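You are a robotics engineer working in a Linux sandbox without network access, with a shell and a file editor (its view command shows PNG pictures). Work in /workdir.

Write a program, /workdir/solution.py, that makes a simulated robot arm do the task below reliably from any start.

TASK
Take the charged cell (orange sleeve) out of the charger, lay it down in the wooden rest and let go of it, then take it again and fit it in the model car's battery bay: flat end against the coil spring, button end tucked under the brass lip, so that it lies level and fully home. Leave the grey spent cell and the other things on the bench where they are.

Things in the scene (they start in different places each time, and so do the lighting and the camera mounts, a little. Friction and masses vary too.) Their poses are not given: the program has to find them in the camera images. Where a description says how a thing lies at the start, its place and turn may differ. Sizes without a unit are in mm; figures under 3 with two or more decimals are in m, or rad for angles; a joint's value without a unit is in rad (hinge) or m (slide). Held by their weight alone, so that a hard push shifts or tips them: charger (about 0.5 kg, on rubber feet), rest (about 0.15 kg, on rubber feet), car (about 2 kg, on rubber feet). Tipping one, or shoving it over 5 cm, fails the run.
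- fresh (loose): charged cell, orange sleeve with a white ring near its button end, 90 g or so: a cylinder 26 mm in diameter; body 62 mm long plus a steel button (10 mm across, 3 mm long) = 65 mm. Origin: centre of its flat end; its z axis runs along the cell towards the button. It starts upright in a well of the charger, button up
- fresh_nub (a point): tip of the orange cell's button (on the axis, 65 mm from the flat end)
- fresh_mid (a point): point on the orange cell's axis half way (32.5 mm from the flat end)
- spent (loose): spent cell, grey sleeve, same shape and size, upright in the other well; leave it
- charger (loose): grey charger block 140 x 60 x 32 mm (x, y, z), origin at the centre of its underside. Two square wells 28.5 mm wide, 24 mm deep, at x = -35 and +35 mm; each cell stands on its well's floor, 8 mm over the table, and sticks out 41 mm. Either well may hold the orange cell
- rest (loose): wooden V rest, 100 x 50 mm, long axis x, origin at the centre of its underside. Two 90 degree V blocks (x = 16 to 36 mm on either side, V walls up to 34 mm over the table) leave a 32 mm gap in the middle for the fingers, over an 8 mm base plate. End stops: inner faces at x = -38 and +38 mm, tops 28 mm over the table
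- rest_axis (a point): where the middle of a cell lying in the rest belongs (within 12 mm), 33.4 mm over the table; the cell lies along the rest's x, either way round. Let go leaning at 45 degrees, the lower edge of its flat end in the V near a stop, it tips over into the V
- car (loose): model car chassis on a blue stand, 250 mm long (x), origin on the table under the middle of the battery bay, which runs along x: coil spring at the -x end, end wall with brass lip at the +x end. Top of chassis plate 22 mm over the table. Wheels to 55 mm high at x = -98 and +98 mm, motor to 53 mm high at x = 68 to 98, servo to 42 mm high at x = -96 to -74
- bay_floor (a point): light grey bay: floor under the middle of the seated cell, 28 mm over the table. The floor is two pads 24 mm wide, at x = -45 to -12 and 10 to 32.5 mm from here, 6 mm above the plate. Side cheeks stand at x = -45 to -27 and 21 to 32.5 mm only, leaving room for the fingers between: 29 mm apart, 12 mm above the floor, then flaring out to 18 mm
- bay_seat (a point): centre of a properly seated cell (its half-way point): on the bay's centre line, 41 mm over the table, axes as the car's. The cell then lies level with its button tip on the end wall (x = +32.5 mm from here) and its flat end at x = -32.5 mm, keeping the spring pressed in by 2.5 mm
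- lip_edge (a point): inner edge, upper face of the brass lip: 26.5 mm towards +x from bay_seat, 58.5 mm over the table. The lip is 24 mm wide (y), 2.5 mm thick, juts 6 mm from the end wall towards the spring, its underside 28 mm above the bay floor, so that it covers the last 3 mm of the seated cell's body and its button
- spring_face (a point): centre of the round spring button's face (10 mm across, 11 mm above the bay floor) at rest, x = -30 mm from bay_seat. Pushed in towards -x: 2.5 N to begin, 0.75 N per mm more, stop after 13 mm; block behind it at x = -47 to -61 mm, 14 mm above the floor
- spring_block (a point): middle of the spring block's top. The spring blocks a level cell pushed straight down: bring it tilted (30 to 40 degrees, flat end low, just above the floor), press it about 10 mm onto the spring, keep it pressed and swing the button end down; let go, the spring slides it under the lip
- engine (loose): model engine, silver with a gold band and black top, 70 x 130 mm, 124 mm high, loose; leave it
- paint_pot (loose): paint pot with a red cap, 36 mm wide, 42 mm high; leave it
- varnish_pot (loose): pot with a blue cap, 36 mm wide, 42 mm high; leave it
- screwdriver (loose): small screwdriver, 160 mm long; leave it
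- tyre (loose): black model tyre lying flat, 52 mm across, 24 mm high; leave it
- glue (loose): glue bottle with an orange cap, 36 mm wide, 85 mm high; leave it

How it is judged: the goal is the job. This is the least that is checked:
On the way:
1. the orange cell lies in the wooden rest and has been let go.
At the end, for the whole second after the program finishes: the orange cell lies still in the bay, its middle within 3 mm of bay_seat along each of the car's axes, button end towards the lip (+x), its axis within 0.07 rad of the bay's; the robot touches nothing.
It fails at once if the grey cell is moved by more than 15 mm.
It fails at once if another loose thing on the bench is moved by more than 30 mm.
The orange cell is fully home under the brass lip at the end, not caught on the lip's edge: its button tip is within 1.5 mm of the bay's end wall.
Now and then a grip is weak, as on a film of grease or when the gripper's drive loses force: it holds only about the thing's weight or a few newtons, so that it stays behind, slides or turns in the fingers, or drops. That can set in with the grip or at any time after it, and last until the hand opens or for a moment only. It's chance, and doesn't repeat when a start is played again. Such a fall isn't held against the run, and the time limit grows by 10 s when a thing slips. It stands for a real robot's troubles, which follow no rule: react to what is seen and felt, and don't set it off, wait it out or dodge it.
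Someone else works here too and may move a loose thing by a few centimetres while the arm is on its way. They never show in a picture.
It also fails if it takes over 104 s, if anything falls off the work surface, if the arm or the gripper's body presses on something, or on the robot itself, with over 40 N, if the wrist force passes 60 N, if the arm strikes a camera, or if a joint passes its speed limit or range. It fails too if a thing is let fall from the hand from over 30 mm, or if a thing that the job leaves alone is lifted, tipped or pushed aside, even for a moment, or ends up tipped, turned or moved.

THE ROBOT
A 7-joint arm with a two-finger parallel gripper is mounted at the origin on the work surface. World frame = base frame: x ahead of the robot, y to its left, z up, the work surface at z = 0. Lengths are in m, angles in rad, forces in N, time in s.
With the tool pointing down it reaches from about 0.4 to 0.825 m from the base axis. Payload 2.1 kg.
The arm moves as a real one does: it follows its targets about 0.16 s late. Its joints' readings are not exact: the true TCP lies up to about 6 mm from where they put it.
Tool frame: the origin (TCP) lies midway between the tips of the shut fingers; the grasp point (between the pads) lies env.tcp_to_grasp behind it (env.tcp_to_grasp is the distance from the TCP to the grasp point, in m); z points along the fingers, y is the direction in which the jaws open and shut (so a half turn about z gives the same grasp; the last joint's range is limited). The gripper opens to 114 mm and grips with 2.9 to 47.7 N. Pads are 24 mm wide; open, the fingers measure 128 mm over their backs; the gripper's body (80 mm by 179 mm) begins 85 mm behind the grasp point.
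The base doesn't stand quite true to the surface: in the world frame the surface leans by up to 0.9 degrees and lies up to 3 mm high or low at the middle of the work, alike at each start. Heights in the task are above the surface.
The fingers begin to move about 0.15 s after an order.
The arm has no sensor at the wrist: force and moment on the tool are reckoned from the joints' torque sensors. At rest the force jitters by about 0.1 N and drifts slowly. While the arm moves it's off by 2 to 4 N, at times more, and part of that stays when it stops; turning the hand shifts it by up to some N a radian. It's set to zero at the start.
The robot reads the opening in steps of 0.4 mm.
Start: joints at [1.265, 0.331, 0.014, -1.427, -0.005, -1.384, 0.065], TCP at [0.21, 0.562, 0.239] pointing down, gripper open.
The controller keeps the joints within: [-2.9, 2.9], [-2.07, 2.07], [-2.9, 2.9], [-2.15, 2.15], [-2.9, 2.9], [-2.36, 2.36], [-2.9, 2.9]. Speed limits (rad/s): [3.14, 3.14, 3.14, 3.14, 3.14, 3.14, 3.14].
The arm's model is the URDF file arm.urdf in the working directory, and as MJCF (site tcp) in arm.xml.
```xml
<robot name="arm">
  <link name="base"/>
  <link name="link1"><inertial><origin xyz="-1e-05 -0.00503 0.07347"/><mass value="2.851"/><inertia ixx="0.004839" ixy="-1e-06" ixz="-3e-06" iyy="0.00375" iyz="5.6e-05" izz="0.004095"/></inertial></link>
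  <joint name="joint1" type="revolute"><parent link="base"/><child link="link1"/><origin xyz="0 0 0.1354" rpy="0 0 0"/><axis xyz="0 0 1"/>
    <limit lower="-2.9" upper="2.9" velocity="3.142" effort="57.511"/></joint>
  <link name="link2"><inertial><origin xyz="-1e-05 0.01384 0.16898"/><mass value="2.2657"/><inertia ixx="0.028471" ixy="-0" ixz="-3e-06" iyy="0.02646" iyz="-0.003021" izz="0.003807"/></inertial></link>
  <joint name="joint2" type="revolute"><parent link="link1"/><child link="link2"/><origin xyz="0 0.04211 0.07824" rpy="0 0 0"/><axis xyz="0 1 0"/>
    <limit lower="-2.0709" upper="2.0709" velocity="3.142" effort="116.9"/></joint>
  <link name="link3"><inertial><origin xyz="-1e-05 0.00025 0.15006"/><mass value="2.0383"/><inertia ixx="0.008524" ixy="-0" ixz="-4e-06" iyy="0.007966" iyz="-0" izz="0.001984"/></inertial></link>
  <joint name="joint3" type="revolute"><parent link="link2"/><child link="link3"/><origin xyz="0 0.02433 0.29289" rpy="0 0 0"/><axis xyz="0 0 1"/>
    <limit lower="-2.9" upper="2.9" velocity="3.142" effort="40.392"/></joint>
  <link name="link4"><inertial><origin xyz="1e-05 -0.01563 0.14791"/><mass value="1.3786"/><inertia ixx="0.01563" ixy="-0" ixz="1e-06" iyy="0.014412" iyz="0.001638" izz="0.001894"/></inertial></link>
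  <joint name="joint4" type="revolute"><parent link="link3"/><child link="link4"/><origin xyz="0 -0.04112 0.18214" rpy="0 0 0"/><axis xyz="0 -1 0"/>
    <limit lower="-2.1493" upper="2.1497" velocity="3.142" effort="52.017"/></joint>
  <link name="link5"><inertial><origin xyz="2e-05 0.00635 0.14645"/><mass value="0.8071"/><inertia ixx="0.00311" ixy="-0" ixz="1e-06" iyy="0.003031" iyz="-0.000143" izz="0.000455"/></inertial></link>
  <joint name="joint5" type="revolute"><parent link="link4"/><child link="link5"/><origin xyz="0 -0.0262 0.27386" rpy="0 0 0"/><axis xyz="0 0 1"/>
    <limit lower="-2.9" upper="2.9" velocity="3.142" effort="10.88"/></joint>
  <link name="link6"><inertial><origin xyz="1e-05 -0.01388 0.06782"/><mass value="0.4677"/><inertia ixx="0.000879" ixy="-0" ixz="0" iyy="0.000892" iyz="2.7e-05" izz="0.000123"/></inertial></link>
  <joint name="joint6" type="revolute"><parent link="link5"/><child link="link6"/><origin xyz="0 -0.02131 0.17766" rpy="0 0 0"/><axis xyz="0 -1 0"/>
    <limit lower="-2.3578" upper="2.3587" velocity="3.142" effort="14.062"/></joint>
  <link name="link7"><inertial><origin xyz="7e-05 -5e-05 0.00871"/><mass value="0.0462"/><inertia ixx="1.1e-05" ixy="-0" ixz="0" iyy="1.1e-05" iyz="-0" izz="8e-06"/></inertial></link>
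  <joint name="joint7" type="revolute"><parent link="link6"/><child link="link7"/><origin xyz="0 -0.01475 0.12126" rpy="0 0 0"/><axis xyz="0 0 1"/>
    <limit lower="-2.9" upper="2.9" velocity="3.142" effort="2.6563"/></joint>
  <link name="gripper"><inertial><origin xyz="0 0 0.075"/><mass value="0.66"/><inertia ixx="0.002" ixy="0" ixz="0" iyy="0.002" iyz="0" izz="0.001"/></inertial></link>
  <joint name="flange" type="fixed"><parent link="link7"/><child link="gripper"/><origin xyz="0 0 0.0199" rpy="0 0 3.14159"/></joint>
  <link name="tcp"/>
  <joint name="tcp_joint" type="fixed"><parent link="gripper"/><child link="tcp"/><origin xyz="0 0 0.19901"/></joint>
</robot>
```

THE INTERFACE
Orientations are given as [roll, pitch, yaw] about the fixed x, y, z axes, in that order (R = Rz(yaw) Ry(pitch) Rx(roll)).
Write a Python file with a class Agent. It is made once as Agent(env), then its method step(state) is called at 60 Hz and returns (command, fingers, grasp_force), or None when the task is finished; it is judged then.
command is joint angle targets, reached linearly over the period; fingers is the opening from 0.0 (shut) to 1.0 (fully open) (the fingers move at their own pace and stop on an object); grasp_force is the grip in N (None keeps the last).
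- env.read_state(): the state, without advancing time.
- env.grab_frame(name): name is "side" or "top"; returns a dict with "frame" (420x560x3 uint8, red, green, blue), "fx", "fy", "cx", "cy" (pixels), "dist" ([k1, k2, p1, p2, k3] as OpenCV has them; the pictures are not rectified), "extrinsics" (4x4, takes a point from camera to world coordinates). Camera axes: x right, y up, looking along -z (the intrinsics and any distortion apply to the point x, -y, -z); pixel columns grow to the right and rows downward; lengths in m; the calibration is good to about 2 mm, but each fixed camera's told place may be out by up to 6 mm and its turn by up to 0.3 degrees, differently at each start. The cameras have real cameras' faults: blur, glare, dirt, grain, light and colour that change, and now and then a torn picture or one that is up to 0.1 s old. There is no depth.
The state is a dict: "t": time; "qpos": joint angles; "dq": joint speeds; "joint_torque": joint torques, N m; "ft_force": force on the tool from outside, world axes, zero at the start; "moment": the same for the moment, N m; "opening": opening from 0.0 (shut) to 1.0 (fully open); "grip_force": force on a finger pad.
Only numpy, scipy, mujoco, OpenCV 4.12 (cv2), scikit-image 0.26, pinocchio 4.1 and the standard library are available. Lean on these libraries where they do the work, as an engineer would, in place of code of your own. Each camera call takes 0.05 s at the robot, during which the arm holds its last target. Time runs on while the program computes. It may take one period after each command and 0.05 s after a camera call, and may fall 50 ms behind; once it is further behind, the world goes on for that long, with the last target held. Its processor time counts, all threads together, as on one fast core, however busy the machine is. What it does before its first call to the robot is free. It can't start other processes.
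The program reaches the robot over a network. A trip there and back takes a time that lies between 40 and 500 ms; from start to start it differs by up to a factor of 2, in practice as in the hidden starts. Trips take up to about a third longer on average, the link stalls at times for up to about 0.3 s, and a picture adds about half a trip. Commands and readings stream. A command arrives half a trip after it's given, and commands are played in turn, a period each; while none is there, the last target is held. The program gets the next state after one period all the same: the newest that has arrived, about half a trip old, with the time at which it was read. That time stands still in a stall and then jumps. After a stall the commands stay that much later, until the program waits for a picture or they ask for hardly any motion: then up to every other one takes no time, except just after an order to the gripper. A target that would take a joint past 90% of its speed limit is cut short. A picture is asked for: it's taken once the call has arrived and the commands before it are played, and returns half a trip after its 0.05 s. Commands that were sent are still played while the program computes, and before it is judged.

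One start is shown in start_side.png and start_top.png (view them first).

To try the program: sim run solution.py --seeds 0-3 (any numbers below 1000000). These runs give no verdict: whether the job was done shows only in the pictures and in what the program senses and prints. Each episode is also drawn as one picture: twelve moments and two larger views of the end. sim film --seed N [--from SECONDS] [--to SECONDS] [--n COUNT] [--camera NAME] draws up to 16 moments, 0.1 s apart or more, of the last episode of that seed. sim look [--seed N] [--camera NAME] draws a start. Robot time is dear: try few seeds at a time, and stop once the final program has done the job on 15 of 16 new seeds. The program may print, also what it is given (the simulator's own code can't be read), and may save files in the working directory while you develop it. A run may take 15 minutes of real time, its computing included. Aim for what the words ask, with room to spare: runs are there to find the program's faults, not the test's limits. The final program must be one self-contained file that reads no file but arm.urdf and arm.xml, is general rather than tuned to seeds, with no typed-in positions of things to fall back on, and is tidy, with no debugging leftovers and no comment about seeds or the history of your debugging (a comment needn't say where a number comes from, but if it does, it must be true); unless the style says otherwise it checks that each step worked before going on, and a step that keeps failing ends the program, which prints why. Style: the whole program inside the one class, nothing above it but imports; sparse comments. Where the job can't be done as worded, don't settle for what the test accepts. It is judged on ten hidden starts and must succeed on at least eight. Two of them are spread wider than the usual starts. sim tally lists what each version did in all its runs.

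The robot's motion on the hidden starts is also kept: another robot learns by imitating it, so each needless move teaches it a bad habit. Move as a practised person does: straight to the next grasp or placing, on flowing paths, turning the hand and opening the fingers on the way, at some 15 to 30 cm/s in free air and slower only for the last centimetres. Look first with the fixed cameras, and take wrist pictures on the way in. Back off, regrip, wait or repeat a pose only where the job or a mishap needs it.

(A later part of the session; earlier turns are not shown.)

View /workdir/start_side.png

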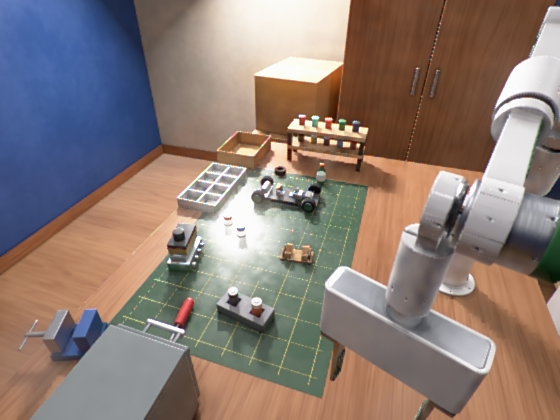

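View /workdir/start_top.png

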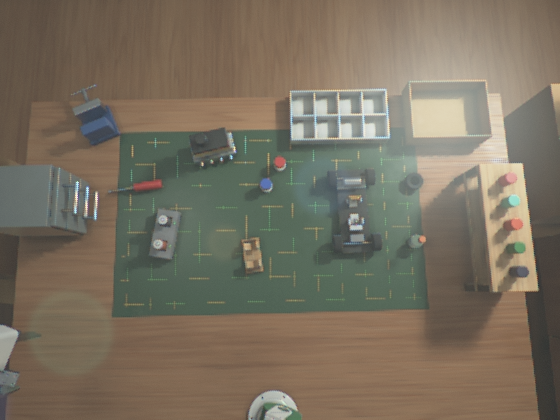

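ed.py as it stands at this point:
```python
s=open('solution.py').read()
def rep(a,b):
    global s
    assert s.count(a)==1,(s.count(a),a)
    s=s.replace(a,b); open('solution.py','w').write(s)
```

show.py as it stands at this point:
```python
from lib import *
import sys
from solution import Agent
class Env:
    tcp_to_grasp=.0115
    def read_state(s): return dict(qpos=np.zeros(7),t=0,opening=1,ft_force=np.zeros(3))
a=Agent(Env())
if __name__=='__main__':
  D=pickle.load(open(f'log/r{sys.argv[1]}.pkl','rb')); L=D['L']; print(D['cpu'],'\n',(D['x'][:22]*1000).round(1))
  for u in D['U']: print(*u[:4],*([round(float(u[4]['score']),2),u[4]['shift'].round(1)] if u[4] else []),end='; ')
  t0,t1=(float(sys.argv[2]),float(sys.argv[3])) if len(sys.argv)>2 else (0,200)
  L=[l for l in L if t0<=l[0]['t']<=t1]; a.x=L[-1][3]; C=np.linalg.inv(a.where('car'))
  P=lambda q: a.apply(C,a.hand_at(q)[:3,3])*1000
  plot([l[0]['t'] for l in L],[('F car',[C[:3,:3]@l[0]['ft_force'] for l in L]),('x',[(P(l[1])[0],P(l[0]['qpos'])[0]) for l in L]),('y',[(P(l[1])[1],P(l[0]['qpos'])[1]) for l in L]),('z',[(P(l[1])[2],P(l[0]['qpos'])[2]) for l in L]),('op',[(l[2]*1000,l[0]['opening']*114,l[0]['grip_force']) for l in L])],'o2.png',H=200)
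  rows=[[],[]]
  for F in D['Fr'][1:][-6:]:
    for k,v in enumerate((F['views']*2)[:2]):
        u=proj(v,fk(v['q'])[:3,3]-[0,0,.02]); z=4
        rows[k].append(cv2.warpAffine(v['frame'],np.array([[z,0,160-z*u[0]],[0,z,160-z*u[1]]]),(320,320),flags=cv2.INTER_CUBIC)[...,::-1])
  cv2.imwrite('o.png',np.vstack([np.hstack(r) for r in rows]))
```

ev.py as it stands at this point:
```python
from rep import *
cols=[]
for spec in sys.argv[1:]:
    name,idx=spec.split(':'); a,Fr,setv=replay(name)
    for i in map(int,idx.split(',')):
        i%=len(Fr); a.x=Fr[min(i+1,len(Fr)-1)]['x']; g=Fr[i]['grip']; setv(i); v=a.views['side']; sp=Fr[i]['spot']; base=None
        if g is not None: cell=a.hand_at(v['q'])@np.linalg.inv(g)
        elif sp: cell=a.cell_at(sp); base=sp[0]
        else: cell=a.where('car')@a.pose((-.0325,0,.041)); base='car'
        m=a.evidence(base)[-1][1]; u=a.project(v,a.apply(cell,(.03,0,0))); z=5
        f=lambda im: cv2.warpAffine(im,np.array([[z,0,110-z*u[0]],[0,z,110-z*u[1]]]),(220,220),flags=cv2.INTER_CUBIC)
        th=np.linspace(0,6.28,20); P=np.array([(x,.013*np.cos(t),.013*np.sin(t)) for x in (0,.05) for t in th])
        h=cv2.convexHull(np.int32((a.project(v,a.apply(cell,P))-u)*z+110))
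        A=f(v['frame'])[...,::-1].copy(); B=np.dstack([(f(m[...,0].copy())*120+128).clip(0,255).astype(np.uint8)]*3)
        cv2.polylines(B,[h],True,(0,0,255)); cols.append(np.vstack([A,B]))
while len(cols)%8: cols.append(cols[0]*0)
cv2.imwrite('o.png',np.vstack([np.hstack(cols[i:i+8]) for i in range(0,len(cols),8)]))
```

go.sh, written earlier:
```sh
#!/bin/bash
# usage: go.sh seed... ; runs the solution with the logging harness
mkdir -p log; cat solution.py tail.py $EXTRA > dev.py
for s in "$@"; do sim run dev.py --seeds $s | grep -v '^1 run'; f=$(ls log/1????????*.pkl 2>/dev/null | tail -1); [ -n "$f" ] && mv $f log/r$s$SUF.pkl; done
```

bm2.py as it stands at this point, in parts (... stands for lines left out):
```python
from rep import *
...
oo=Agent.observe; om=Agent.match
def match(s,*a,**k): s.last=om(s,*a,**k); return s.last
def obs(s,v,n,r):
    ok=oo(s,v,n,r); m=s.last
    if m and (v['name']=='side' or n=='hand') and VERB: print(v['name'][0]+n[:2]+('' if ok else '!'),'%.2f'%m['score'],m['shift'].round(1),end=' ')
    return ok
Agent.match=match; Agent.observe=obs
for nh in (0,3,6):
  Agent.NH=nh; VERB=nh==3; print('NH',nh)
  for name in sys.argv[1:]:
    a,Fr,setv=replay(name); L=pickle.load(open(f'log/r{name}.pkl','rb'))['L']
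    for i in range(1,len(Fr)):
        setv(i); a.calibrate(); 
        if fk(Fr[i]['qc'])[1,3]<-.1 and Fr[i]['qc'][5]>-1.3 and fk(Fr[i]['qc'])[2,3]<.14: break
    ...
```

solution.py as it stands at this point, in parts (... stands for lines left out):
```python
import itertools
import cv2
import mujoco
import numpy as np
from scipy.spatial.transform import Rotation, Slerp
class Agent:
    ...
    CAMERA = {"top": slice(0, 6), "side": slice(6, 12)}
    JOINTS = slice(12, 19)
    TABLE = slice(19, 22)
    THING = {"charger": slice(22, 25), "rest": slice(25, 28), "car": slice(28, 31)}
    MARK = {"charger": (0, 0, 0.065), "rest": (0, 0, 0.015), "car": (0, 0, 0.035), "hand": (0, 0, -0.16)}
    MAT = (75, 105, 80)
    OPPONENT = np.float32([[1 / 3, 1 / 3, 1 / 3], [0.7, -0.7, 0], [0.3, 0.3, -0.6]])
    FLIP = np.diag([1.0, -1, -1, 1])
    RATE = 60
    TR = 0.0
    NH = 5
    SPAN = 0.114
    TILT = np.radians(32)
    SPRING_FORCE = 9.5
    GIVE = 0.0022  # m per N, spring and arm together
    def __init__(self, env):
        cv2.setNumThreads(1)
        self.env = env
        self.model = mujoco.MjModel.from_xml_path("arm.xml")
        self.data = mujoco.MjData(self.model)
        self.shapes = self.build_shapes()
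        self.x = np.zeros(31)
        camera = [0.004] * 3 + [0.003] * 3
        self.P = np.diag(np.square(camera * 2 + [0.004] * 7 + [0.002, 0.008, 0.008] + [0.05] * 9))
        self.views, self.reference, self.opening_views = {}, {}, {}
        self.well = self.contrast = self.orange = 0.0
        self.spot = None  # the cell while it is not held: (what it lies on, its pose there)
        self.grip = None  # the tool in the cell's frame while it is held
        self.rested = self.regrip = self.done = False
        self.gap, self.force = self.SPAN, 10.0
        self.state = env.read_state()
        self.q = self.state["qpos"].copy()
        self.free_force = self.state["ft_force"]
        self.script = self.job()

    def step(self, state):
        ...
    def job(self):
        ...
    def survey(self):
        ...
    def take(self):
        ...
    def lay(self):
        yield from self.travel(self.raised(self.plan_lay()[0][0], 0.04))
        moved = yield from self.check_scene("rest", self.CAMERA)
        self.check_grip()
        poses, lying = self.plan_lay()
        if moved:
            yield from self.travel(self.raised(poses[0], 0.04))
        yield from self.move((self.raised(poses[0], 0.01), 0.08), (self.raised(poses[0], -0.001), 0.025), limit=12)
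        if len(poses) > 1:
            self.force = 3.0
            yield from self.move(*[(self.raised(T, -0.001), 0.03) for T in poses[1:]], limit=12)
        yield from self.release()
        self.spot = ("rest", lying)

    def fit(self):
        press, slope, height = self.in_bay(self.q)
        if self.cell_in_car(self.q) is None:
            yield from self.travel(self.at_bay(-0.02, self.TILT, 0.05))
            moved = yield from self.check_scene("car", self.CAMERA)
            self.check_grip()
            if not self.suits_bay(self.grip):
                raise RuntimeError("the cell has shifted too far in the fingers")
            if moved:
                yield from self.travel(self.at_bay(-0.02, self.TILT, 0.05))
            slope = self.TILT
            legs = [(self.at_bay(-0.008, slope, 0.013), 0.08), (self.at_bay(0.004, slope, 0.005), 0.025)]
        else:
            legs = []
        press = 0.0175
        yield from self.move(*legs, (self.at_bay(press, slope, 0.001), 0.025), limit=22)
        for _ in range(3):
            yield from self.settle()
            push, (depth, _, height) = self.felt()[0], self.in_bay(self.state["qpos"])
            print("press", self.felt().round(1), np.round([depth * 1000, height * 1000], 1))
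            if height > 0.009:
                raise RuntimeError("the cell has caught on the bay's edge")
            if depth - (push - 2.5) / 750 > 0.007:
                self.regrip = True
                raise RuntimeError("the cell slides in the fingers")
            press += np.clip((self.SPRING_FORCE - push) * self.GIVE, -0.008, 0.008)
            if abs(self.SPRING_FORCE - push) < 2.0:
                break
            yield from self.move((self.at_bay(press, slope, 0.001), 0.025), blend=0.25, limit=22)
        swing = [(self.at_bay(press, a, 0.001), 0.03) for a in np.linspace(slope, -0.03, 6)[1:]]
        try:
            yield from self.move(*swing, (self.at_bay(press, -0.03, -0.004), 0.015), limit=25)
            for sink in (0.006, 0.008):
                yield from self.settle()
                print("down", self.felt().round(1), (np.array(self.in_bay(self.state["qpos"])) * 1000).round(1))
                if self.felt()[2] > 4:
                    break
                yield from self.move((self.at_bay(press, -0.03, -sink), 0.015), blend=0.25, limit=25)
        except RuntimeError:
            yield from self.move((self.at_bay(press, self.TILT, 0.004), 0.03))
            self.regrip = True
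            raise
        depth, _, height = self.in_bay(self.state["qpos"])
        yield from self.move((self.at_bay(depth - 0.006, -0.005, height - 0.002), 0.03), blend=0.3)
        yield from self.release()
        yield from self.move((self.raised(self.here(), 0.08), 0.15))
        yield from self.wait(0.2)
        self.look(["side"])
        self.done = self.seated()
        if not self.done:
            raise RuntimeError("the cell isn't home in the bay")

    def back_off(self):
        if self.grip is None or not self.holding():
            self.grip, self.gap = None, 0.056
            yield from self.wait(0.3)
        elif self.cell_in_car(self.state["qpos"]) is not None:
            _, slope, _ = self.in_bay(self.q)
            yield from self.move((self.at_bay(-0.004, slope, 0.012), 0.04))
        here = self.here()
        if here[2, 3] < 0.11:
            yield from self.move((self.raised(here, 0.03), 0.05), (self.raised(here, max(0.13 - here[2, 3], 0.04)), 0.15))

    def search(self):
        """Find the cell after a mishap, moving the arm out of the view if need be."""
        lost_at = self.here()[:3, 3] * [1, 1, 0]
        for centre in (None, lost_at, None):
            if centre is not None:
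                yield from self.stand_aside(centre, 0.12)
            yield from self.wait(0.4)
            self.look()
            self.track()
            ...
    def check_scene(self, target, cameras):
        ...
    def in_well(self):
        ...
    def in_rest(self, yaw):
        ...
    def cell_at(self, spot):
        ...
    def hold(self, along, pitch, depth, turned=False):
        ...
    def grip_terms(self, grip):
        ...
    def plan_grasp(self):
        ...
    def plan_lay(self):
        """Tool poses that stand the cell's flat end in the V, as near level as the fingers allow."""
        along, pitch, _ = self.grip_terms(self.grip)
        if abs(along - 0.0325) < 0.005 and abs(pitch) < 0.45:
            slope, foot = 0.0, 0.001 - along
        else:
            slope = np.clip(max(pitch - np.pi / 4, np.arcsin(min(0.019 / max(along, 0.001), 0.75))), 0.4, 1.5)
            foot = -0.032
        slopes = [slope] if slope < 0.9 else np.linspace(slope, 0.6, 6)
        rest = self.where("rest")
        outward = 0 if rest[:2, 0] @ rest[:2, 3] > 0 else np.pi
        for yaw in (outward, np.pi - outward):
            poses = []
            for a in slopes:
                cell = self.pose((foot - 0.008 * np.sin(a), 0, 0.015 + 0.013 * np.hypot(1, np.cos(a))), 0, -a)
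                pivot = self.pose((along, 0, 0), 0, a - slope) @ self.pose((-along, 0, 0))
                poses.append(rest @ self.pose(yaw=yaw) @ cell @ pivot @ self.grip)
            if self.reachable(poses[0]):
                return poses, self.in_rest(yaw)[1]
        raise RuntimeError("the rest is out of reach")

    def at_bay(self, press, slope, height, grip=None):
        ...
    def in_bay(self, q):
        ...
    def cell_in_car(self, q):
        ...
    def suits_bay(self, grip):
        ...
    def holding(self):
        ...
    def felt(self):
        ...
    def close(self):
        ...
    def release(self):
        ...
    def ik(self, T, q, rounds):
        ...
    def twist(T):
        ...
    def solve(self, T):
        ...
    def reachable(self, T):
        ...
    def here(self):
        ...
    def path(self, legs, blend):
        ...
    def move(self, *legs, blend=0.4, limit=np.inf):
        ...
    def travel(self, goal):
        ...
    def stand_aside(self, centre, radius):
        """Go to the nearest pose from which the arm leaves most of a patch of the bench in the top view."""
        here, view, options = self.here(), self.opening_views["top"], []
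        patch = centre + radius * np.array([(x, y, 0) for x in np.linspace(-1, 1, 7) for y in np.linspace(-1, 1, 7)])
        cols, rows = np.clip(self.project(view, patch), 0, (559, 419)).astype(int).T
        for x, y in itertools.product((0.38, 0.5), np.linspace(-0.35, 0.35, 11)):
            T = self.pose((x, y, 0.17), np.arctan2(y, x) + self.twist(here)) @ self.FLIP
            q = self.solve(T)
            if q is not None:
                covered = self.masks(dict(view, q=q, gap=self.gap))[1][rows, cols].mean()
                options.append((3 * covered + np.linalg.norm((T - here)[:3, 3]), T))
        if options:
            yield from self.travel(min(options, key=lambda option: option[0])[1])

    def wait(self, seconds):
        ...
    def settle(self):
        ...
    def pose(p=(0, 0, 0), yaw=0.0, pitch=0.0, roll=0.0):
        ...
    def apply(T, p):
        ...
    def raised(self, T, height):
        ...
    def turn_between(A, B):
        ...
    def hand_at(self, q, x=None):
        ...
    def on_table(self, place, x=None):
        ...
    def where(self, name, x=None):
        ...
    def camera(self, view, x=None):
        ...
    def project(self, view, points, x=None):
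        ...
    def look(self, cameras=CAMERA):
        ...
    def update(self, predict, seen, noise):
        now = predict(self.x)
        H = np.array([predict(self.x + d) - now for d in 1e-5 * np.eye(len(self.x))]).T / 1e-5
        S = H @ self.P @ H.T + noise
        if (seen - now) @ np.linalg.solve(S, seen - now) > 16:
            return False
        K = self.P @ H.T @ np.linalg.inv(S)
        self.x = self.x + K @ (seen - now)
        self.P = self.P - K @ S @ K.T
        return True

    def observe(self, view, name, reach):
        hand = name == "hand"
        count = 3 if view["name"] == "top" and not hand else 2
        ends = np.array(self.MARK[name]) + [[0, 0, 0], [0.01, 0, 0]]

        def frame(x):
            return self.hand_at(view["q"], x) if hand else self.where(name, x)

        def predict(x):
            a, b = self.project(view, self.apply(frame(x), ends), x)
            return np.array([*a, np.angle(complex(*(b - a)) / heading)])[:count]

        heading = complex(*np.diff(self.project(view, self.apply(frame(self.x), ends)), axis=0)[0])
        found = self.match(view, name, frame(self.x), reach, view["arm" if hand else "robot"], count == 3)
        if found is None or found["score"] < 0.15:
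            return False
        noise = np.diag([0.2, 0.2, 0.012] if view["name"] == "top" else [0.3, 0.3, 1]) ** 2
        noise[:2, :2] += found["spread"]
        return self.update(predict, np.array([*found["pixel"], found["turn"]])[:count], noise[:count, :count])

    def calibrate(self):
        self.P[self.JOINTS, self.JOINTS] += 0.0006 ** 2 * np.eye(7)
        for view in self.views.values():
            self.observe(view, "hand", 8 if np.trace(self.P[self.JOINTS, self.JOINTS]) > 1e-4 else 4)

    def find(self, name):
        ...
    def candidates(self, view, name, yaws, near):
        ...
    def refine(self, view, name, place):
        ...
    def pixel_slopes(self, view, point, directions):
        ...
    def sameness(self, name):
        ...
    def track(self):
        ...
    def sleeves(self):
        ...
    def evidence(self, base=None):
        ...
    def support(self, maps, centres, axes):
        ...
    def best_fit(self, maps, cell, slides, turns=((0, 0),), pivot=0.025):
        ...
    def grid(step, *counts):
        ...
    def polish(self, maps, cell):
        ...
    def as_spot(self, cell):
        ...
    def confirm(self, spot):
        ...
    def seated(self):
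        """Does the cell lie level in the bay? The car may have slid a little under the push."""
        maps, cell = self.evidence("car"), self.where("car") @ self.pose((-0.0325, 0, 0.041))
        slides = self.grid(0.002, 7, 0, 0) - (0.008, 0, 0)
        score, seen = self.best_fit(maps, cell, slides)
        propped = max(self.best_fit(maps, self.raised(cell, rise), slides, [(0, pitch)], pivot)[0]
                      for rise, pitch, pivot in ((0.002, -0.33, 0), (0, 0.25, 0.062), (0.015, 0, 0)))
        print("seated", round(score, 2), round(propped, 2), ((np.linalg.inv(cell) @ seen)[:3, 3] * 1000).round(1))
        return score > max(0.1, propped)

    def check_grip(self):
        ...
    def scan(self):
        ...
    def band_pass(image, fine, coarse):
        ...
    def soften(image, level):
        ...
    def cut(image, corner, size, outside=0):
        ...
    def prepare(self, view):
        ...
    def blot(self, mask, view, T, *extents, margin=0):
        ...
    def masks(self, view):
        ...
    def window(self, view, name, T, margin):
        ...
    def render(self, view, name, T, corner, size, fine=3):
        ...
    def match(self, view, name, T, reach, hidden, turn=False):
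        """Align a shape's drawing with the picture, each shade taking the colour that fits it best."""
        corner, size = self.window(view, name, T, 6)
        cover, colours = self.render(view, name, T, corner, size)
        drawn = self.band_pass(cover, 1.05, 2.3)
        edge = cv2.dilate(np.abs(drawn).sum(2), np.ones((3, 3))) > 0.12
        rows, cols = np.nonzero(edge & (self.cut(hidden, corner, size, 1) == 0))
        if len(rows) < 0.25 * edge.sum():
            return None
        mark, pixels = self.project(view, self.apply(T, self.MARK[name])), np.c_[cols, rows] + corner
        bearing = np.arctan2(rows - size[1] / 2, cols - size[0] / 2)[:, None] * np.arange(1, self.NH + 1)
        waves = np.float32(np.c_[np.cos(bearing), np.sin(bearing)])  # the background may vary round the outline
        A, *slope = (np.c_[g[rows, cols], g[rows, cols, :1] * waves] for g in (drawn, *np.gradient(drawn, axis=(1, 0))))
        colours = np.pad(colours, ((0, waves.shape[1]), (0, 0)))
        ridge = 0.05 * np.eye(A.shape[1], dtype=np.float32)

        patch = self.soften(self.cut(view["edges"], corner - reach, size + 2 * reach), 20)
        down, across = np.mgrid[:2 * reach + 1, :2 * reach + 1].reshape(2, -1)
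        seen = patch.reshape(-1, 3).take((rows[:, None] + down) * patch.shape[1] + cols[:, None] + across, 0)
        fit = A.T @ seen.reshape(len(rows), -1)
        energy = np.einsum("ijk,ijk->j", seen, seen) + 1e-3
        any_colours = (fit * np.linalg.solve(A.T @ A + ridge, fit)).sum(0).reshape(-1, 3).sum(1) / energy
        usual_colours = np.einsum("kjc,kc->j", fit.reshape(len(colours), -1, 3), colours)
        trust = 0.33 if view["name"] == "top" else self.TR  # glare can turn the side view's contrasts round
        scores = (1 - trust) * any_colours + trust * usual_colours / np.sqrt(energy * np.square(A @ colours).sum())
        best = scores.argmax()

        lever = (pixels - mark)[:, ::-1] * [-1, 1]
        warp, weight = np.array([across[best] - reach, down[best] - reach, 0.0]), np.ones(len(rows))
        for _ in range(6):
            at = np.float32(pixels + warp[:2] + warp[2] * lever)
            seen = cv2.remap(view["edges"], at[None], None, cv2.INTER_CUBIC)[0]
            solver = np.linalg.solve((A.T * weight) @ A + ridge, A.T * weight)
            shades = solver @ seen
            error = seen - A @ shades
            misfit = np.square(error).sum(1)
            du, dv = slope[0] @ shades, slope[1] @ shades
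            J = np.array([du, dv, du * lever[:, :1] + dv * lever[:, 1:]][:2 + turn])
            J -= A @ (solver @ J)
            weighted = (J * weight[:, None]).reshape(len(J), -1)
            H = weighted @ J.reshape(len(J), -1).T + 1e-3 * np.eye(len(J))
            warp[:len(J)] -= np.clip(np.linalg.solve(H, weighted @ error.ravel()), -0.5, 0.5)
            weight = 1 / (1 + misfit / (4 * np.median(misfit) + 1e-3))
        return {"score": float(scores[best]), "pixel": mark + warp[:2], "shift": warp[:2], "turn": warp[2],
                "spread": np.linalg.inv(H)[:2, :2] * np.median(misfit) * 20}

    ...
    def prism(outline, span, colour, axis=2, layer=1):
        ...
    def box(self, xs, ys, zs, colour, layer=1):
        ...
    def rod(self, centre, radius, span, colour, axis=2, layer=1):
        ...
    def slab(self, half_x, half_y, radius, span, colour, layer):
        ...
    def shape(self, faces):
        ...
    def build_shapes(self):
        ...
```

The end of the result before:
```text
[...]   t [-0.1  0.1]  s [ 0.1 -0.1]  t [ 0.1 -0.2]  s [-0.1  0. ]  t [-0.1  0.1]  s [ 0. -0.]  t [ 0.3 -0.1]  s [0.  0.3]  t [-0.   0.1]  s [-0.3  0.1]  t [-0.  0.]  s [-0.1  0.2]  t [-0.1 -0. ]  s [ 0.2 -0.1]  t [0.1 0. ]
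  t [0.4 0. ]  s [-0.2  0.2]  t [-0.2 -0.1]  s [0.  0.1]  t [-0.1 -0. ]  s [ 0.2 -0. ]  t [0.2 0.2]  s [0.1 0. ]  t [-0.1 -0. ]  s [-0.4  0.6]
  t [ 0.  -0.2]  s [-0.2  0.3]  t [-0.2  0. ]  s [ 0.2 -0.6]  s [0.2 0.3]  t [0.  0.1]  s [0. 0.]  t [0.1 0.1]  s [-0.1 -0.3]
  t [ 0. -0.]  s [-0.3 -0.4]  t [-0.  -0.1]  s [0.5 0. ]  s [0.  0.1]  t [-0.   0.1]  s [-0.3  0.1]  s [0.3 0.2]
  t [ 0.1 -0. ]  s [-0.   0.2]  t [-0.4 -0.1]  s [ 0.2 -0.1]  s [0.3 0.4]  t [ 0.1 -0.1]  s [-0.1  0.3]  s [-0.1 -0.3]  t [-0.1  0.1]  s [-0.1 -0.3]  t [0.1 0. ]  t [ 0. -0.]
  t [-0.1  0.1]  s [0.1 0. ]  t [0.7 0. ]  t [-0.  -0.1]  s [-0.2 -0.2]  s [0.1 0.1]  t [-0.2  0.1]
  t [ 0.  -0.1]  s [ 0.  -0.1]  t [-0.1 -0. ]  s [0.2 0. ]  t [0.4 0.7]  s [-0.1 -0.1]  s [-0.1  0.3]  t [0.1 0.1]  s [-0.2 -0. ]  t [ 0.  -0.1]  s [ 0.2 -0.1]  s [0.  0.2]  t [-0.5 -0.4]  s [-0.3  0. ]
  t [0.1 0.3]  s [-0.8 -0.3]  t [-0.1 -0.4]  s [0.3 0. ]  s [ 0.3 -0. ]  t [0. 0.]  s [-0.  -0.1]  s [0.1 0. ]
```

```bash
cd /workdir; export OMP_NUM_THREADS=1 OPENBLAS_NUM_THREADS=1; python - <<'E'
from ed import *
rep('''        self.x = np.zeros(31)
        camera = [0.004] * 3 + [0.003] * 3
        self.P = np.diag(np.square(camera * 2 + [0.004] * 7 + [0.002, 0.008, 0.008] + [0.05] * 9))
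''','''        self.x = np.r_[np.zeros(12), self.JOINT_OFFSETS, self.TABLE_LIE, np.zeros(9)]
        camera = [0.004] * 3 + [0.003] * 3
        self.P = np.diag(np.square(camera * 2 + [0.003] * 7 + [0.001, 0.003, 0.002] + [0.05] * 9))
''')
rep("    TR = 0.0\n    NH = 5\n","")
rep("    MAT =","""    # Starting values for the filter, from a calibration on pictures of the hand and the bench
    JOINT_OFFSETS = (0.0002, 0.0001, -0.0015, -0.0037, -0.0034, -0.0077, 0.0)
    TABLE_LIE = (-0.001, -0.0057, -0.0078)  # height, slope along x, slope along y
    MAT =""")
rep("self.TR ","0.0 "); rep("np.arange(1, self.NH + 1)","np.arange(1, 6)")
rep('''        noise = np.diag([0.2, 0.2, 0.012] if view["name"] == "top" else [0.3, 0.3, 1]) ** 2
''','''        blur = 0.2 if view["name"] == "top" else 0.3 if name in ("hand", "charger") else 1.0
        noise = np.diag([blur, blur, 0.012]) ** 2
''')
rep('''8 if np.trace(self.P[self.JOINTS, self.JOINTS]) > 1e-4 else 4)''','''7 if view["name"] == "top" else 3)''')
rep("seen - now) > 16","seen - now) > 14")
i=s.index("        if abs(along - 0.0325) < 0.005"); j=s.index('        raise RuntimeError("the rest is out')
rep(s[i:j],'''        between_blocks = 0.024 < along < 0.0405 and abs(pitch) < 0.45
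        steepest = 0.0 if between_blocks else np.clip(pitch - np.pi / 4, 0.44, 1.5)
        foot = np.clip(0.001 - along, -0.037, -0.027) if between_blocks else -0.032
        rest = self.where("rest")
        outward = 0 if rest[:2, 0] @ rest[:2, 3] > 0 else np.pi
        for yaw, slope in itertools.product((outward, np.pi - outward), np.arange(steepest, -0.01, -0.11)):
            poses = []
            for a in [slope] if slope < 0.9 else np.linspace(slope, 0.6, 6):
                cell = self.pose((foot - 0.008 * np.sin(a), 0, 0.015 + 0.013 * np.hypot(1, np.cos(a))), 0, -a)
                pivot = self.pose((along, 0, 0), 0, a - slope) @ self.pose((-along, 0, 0))
                tool = self.pose(yaw=yaw) @ cell @ pivot @ self.grip
                lift = 0.0 if between_blocks else max(0.034 + 0.012 * abs(tool[2, 0]) - tool[2, 3], 0)
                poses.append(rest @ self.raised(tool, lift))
            if self.reachable(poses[0]):
                return poses, self.in_rest(yaw)[1]
''')
rep('''        yield from self.travel(self.raised(self.plan_lay()[0][0], 0.04))
        moved = yield from self.check_scene("rest", self.CAMERA)
        self.check_grip()
        poses, lying = self.plan_lay()
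        if moved:
            yield from self.travel(self.raised(poses[0], 0.04))
        yield from self.move((self.raised(poses[0], 0.01), 0.08), (self.raised(poses[0], -0.001), 0.025), limit=12)
''','''        over = self.raised(self.plan_lay()[0][0], 0.075)
        back = (self.here() - over)[:3, 3] * [1, 1, 0]
        stops = [self.pose(back * min(d / (np.linalg.norm(back) + 1e-6), 1)) @ over for d in (0, 0.03, 0.06, 0.09)]
        centre = self.where("rest")[:3, 3]
        yield from self.travel(next((T for T in stops if self.covered(T, centre, 0.06) < 0.1), stops[-1]))
        yield from self.check_scene("rest", self.CAMERA)
        self.check_grip()
        poses, lying = self.plan_lay()
        yield from self.move((self.raised(poses[0], 0.06), 0.18), (self.raised(poses[0], 0.012), 0.1),
                             (self.raised(poses[0], -0.001), 0.025), limit=14)
''')
i=s.index("        here, view, options = self.here()"); j=s.index('    def wait(')
rep(s[i:j],'''        here = self.here()
        poses = [self.pose((x, y, 0.17), np.arctan2(y, x) + self.twist(here)) @ self.FLIP
                 for x, y in itertools.product((0.38, 0.5), np.linspace(-0.35, 0.35, 11))]
        yield from self.travel(min(poses, key=lambda T: 3 * self.covered(T, centre, radius) + np.linalg.norm((T - here)[:3, 3])))

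    def covered(self, T, centre, radius):
        q, view = self.solve(T), self.opening_views["top"]
        if q is None:
            return np.inf
        cols, rows = np.clip(self.project(view, centre + self.grid(radius / 3, 3, 3, 0)), 0, (559, 419)).astype(int).T
        return self.masks(dict(view, q=q, gap=self.gap))[1][rows, cols].mean()

''')
i=s.index("        press = 0.0175\n"); j=s.index('        try:\n            yield from self.move(*swing')
rep(s[i:j],'''        press, lift = 0.0175, 0.001
        yield from self.move(*legs, (self.at_bay(press, slope, lift), 0.025), limit=22)
        for tries_left in (3, 2, 1, 0):
            yield from self.settle()
            (push, _, up), (depth, _, height) = self.felt(), self.in_bay(self.state["qpos"])
            print("press", self.felt().round(1), np.round([depth * 1000, height * 1000], 1))
            overtravel = depth - (push - 2.5) / 750
            if overtravel > 0.007:
                self.regrip = True
                raise RuntimeError("the cell slides in the fingers")
            if height > 0.011 or not tries_left:
                raise RuntimeError("the cell won't go onto the spring")
            if overtravel < -0.005 and up > 0.7 * push:
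                lift += 0.003
            elif not -2.5 < self.SPRING_FORCE - push < 1.5:
                press += np.clip((self.SPRING_FORCE - push) * self.GIVE, -0.008, 0.008)
            else:
                break
            yield from self.move((self.at_bay(press, slope, lift), 0.025), blend=0.25, limit=22)
        press += (self.SPRING_FORCE - push) * self.GIVE
        swing = [(self.at_bay(press, a, lift), 0.03) for a in np.linspace(slope, -0.03, 6)[1:]]
''')
rep("(self.at_bay(press, -0.03, -0.004), 0.015)","(self.at_bay(press, -0.03, lift - 0.005), 0.015)")
rep("for sink in (0.006, 0.008):","for sink in (0.0075, 0.01, 0.0125):")
rep("-0.03, -sink)","-0.03, lift - sink)")
rep("self.grid(0.002, 7, 0, 0) - (0.008, 0, 0)","self.grid(0.002, 7, 0, 1) - (0.008, 0, 0)")
rep("((0.002, -0.33, 0), (0, 0.25, 0.062), (0.015, 0, 0))","((0.003, -0.33, 0), (0.002, 0.25, 0.062), (0.017, 0, 0))")
E
python - <<'E'
from show import *
for s,t in ((3,2.9),(8,7.8),(9,8.5),('13c',3.6)):
    D=pickle.load(open(f'log/r{s}.pkl','rb')); L=D['L']; l=min(L,key=lambda l:abs(l[0]['t']-t)); print(s,np.linalg.norm(fk(l[0]['qpos'])[:3,3]-[*(L[1][3][25:27] if s!='13c' else (.52,.02)),0]))
E
sed -i 's/for nh in (0,3,6)/for nh in (3,)/' bm2.py; python bm2.py 3 5 7 8 11 1 | sed 's/.* \([0-9]* lowest\)/\1/'; ./go.sh 7 8 9 2
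```

```text
3 0.2975031482776962
8 0.20243892257020246
9 0.20534021767548769
13c 0.276275302806216
NH 3
3 lowest [-5.5 -0.7  0.9] [-0.5 -0.4 -3.5 -2.5 -2.7 -7.9 -0.  -1.1 -5.3 -8.2]
5 lowest [-8.3 -1.5  0.7] [-0.9  0.1 -2.7 -3.9 -3.9 -7.8  0.  -1.3 -5.8 -8.2]
7 lowest [-7.  -2.1  0.8] [ 1.5 -1.1 -2.1 -4.1 -2.1 -9.   0.  -1.2 -5.3 -7.8]
8 lowest [ 2.  -1.2 14.1] [-0.6 -1.3  2.1 -1.8 -4.7 -7.7 -0.  -1.2 -5.7 -7.2]
11 lowest [-2.6  0.1 -0.3] [ 0.3 -1.8 -2.4 -4.1 -3.4 -8.8  0.  -1.3 -5.5 -7.8]
1 lowest [-2.2  0.7 -2.3] [ 1.7 -0.3  0.6 -3.8 -5.3 -8.   0.  -1.1 -5.8 -8. ]
seed 7: ran (28.99 s, 0.49 s of it while the program computed)
  peaks (forces smoothed over 0.04 s; joint_speed as a share of its limit): {'wrist_N': 15.43, 'joint_speed': 0.42}
  printed:
    held 1.26 1.28 [ 4.400e-02  1.212e+00 -1.000e-03] [0.043 1.062 0.003]
    in rest 0.42 0.45 [1. 0. 0.]
    held 0.29 0.44 [0.032 0.14  0.   ] [ 0.038  0.44  -0.012]
    press [10.3  2.   7.1] [6.2 7.8]
    down [ 8.   1.1 13.1] [ 5.2 -1.9  2.8]
    seated 0.48 0.36 [-6.  0.  2.]
    The cell is home in the bay.
seed 7 drawn, picture: /workdir/pics/film_30_7.png
seed 8: stopped at 114.01 s: out of time (114.01 s, 1.56 s of it while the program computed)
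  peaks (forces smoothed over 0.04 s; joint_speed as a share of its limit): {'wrist_N': 10.36, 'joint_speed': 0.52}; upsets: ['rest was moved 16 mm at 8.2 s']
  printed:
    held 0.66 0.65 [ 4.400e-02  1.212e+00 -1.000e-03] [ 0.041  1.282 -0.002]
    in rest 0.54 0.6 [-0. -0.  0.]
    held 0.09 0.29 [0.034 0.14  0.   ] [ 0.05   0.22  -0.012]
    18.6 s: the cell has shifted too far in the fingers
    held 0.05 0.2 [ 0.05   0.22  -0.012] [ 0.026  0.6   -0.012]
    in rest 0.43 0.62 [6. 0. 0.]
    held 0.01 0.15 [0.027 0.14  0.   ] [ 0.013  0.7   -0.   ]
    in rest 0.44 0.63 [ 6. -0. -0.]
    held 0.06 0.19 [0.027 0.14  0.   ] [ 0.016  0.96  -0.003]
    in rest 0.51 0.68 [6. 0. 0.]
    held 0.08 0.18 [0.027 0.14  0.   ] [ 0.019  1.08  -0.006]
    in rest 0.5 0.67 [ 6. -0.  0.]
    held 0.08 0.17 [0.027 0.14  0.   ] [ 0.018  1.12  -0.003]
    in rest 0.47 0.64 [ 5.  0. -0.]
    held 0.25 0.39 [0.029 0.14  0.   ] [ 0.015  0.33  -0.004]
    press [6.7 0.3 4.5] [10.8  4.3]
    press [8.  0.6 7.1] [14.9  5.5]
    63.4 s: the cell slides in the fingers
    held 0.05 0.16 [0.029 0.14  0.   ] [ 0.018  1.19  -0.004]
    in rest 0.49 0.66 [6. 0. 0.]
    held 0.07 0.17 [0.028 0.14  0.   ] [ 0.018  1.12  -0.003]
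    in rest 0.5 0.67 [6. 0. 0.]
    81.8 s: the cell has slipped out of the fingers
    seated -0.94 -0.9 [-22.  -0.  -2.]
    in rest 0.35 0.5 [6. 0. 0.]
    in rest 0.54 0.65 [ 2. -0. -0.]
    held 0.06 0.21 [0.025 0.14  0.   ] [ 0.015  0.97  -0.005]
    in rest 0.52 0.65 [ 6. -0.  0.]
    94.6 s: the fingers closed to 42 mm, not on the cell
    seated -0.91 -0.87 [-22.   0.  -2.]
    in rest 0.36 0.52 [ 6. -0.  0.]
    in rest 0.55 0.65 [ 2.  0. -0.]
    held 0.07 0.21 [0.025 0.14  0.   ] [ 0.015  0.97  -0.005]
    in rest 0.51 0.64 [6. 0. 0.]
    107.9 s: the fingers closed to 44 mm, not on the cell
    seated -0.94 -0.9 [-22.   0.  -2.]
    in rest 0.33 0.47 [6. 0. 0.]
    in rest 0.55 0.63 [ 2. -0. -0.]
seed 8 drawn, picture: /workdir/pics/film_31_8.png
seed 9: ran (36.73 s, 0.78 s of it while the program computed)
  peaks (forces smoothed over 0.04 s; joint_speed as a share of its limit): {'wrist_N': 10.82, 'joint_speed': 0.32}; upsets: ['rest was moved 22 mm at 15.7 s']
  printed:
    7.6 s: the cell has slipped out of the fingers
    held 0.64 0.71 [ 4.400e-02  1.299e+00 -1.000e-03] [0.055 1.259 0.006]
    in rest 0.77 0.81 [-5.  0.  0.]
    held 0.12 0.2 [0.038 0.14  0.   ] [ 0.04   0.51  -0.012]
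    press [9.8 0.3 4.5] [9.2 5.4]
    down [9.6 0.8 5.9] [ 8.1 -4.4 -0.9]
    seated 0.83 0.73 [0. 0. 0.]
    The cell is home in the bay.
seed 9 drawn, picture: /workdir/pics/film_32_9.png
seed 2: ran (32.68 s, 0.67 s of it while the program computed)
  peaks (forces smoothed over 0.04 s; joint_speed as a share of its limit): {'wrist_N': 10.18, 'joint_speed': 0.35}; upsets: ['rest was moved 19 mm at 8.8 s']
  printed:
    held 0.37 0.39 [ 4.400e-02  1.212e+00 -1.000e-03] [ 0.045  1.252 -0.004]
    in rest 0.65 0.69 [-4. -0.  0.]
    held 0.42 0.43 [0.038 0.14  0.   ] [0.036 0.14  0.002]
    press [9.3 0.7 3.6] [10.2  5.4]
    down [9.9 1.5 6. ] [10.3 -5.9 -0.6]
    seated 0.89 0.7 [0. 0. 0.]
    The cell is home in the bay.
seed 2 drawn, picture: /workdir/pics/film_33_2.png
```

```bash
cd /workdir; export OMP_NUM_THREADS=1 OPENBLAS_NUM_THREADS=1; for s in 8 7; do python show.py $s 18 29 | cut -c1-1000; echo; done; python ev.py 8:2,3,4,5,6,7,8,9 7:2,3,4,5 9:-4,-3,-2,-1
```

View /workdir/o.png

View /workdir/o2.png

View /workdir/pics/film_30_7.png

```text
[(0.0, 0.94), (3.3, 0.12), (8.8, 0.31), (13.1, 0.07), (18.0, 0.14), (21.6, 0.14), (25.7, 0.08), (29.2, 0.13), (32.9, 0.09), (36.4, 0.12), (40.1, 0.08), (43.5, 0.14), (47.3, 0.08), (50.7, 0.12), (54.4, 0.07), (59.5, 0.11), (67.7, 0.14), (71.9, 0.09), (75.3, 0.09), (79.0, 0.08), (83.6, 0.12), (85.4, 0.08), (89.0, 0.13), (92.8, 0.08), (96.8, 0.12), (98.7, 0.09)] 
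 [-0.3  4.1 -2.3 -1.9  0.2 -0.5  2.3  2.  -0.2  2.7 -0.8  0.5 -0.7 -2.5
 -1.  -3.4 -5.4 -9.1 -0.  -1.2 -5.6 -7.1]
0 top charger True 0.77 [-0. -0.]; 0 side charger True 0.79 [ 2.1 -1.1]; 0 top rest True 0.74 [-0.  0.]; 0 side rest True 0.45 [0.  1.8]; 0 top car True 0.6 [0. 0.]; 0 side car True 0.56 [-0.3 -0.1]; 1 top hand True 0.68 [1.3 0.7]; 1 side hand True 0.51 [-0.1 -1.4]; 1 same charger [0.42, 0.52]; 1 same rest [0.42, 1.0]; 1 same car [0.49, 1.0]; 2 top hand True 0.72 [ 0.7 -0.4]; 2 side hand True 0.26 [-0.3 -0.8]; 2 same rest [-0.96, 1.0]; 2 top rest True 0.72 [0. 0.]; 2 side rest True 0.34 [0.5 0.8]; 2 same car [0.47, 1.0]; 3 side hand True 0.35 [0.1 0.2]; 3 same rest [0.36, 0.0]; 3 same car [0.43, 0.0]; 4 top hand True 0.56 [-0.9 -0.2]; 4 side hand True 0.38 [ 0.1 -0.8]; 4 same rest [0.36, 1.0]; 4 same car [0.44, 0.59]; 5 top hand True 0.82 [0.5 0. ]; 5 side hand True 0.29 [-0.4  0.6]; 5 same rest [0.45, 0.07]; 5 same car [0.48, 1.0]; 6 side hand True 0.34 [ 0.3 -0.1]; 6 same rest [0.45, 0.0]; 6 same car [0.43, 0.0]; 7 top hand True 0.67 [ 0.  -0.1]; 7 side hand True 0.33 [0.  0.3]; 7 sa

[(0.0, 0.75), (4.0, 0.08), (9.5, 0.12), (13.9, 0.06), (18.9, 0.14)] 
 [ 1.3  1.8 -1.2  1.5 -0.3 -2.1 -1.3 -1.8 -0.3 -0.9  1.2  0.1  1.7 -1.8
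 -2.5 -4.4 -2.3 -9.2  0.  -1.1 -5.4 -7.8]
0 top charger True 0.81 [-0.  0.]; 0 side charger True 0.78 [-2.   0.9]; 0 top rest True 0.77 [-0.  0.]; 0 side rest True 0.5 [-0.2  2. ]; 0 top car True 0.58 [-0. -0.]; 0 side car True 0.52 [ 0.2 -0.9]; 1 top hand True 0.67 [0.4 0.2]; 1 side hand True 0.53 [-0.2 -0.2]; 1 same charger [0.41, 0.11]; 1 same rest [0.47, 1.0]; 1 same car [0.48, 1.0]; 2 top hand True 0.7 [-0.7 -0.2]; 2 side hand True 0.55 [-0.1 -0.5]; 2 same rest [0.42, 0.95]; 2 same car [0.47, 1.0]; 3 side hand True 0.36 [0.5 0.6]; 3 same rest [0.38, 0.0]; 3 same car [0.51, 0.0]; 4 top hand True 0.75 [ 0.9 -0.3]; 4 side hand True 0.38 [-0.1  0. ]; 4 same rest [0.25, 1.0]; 4 same car [0.45, 0.47];
```

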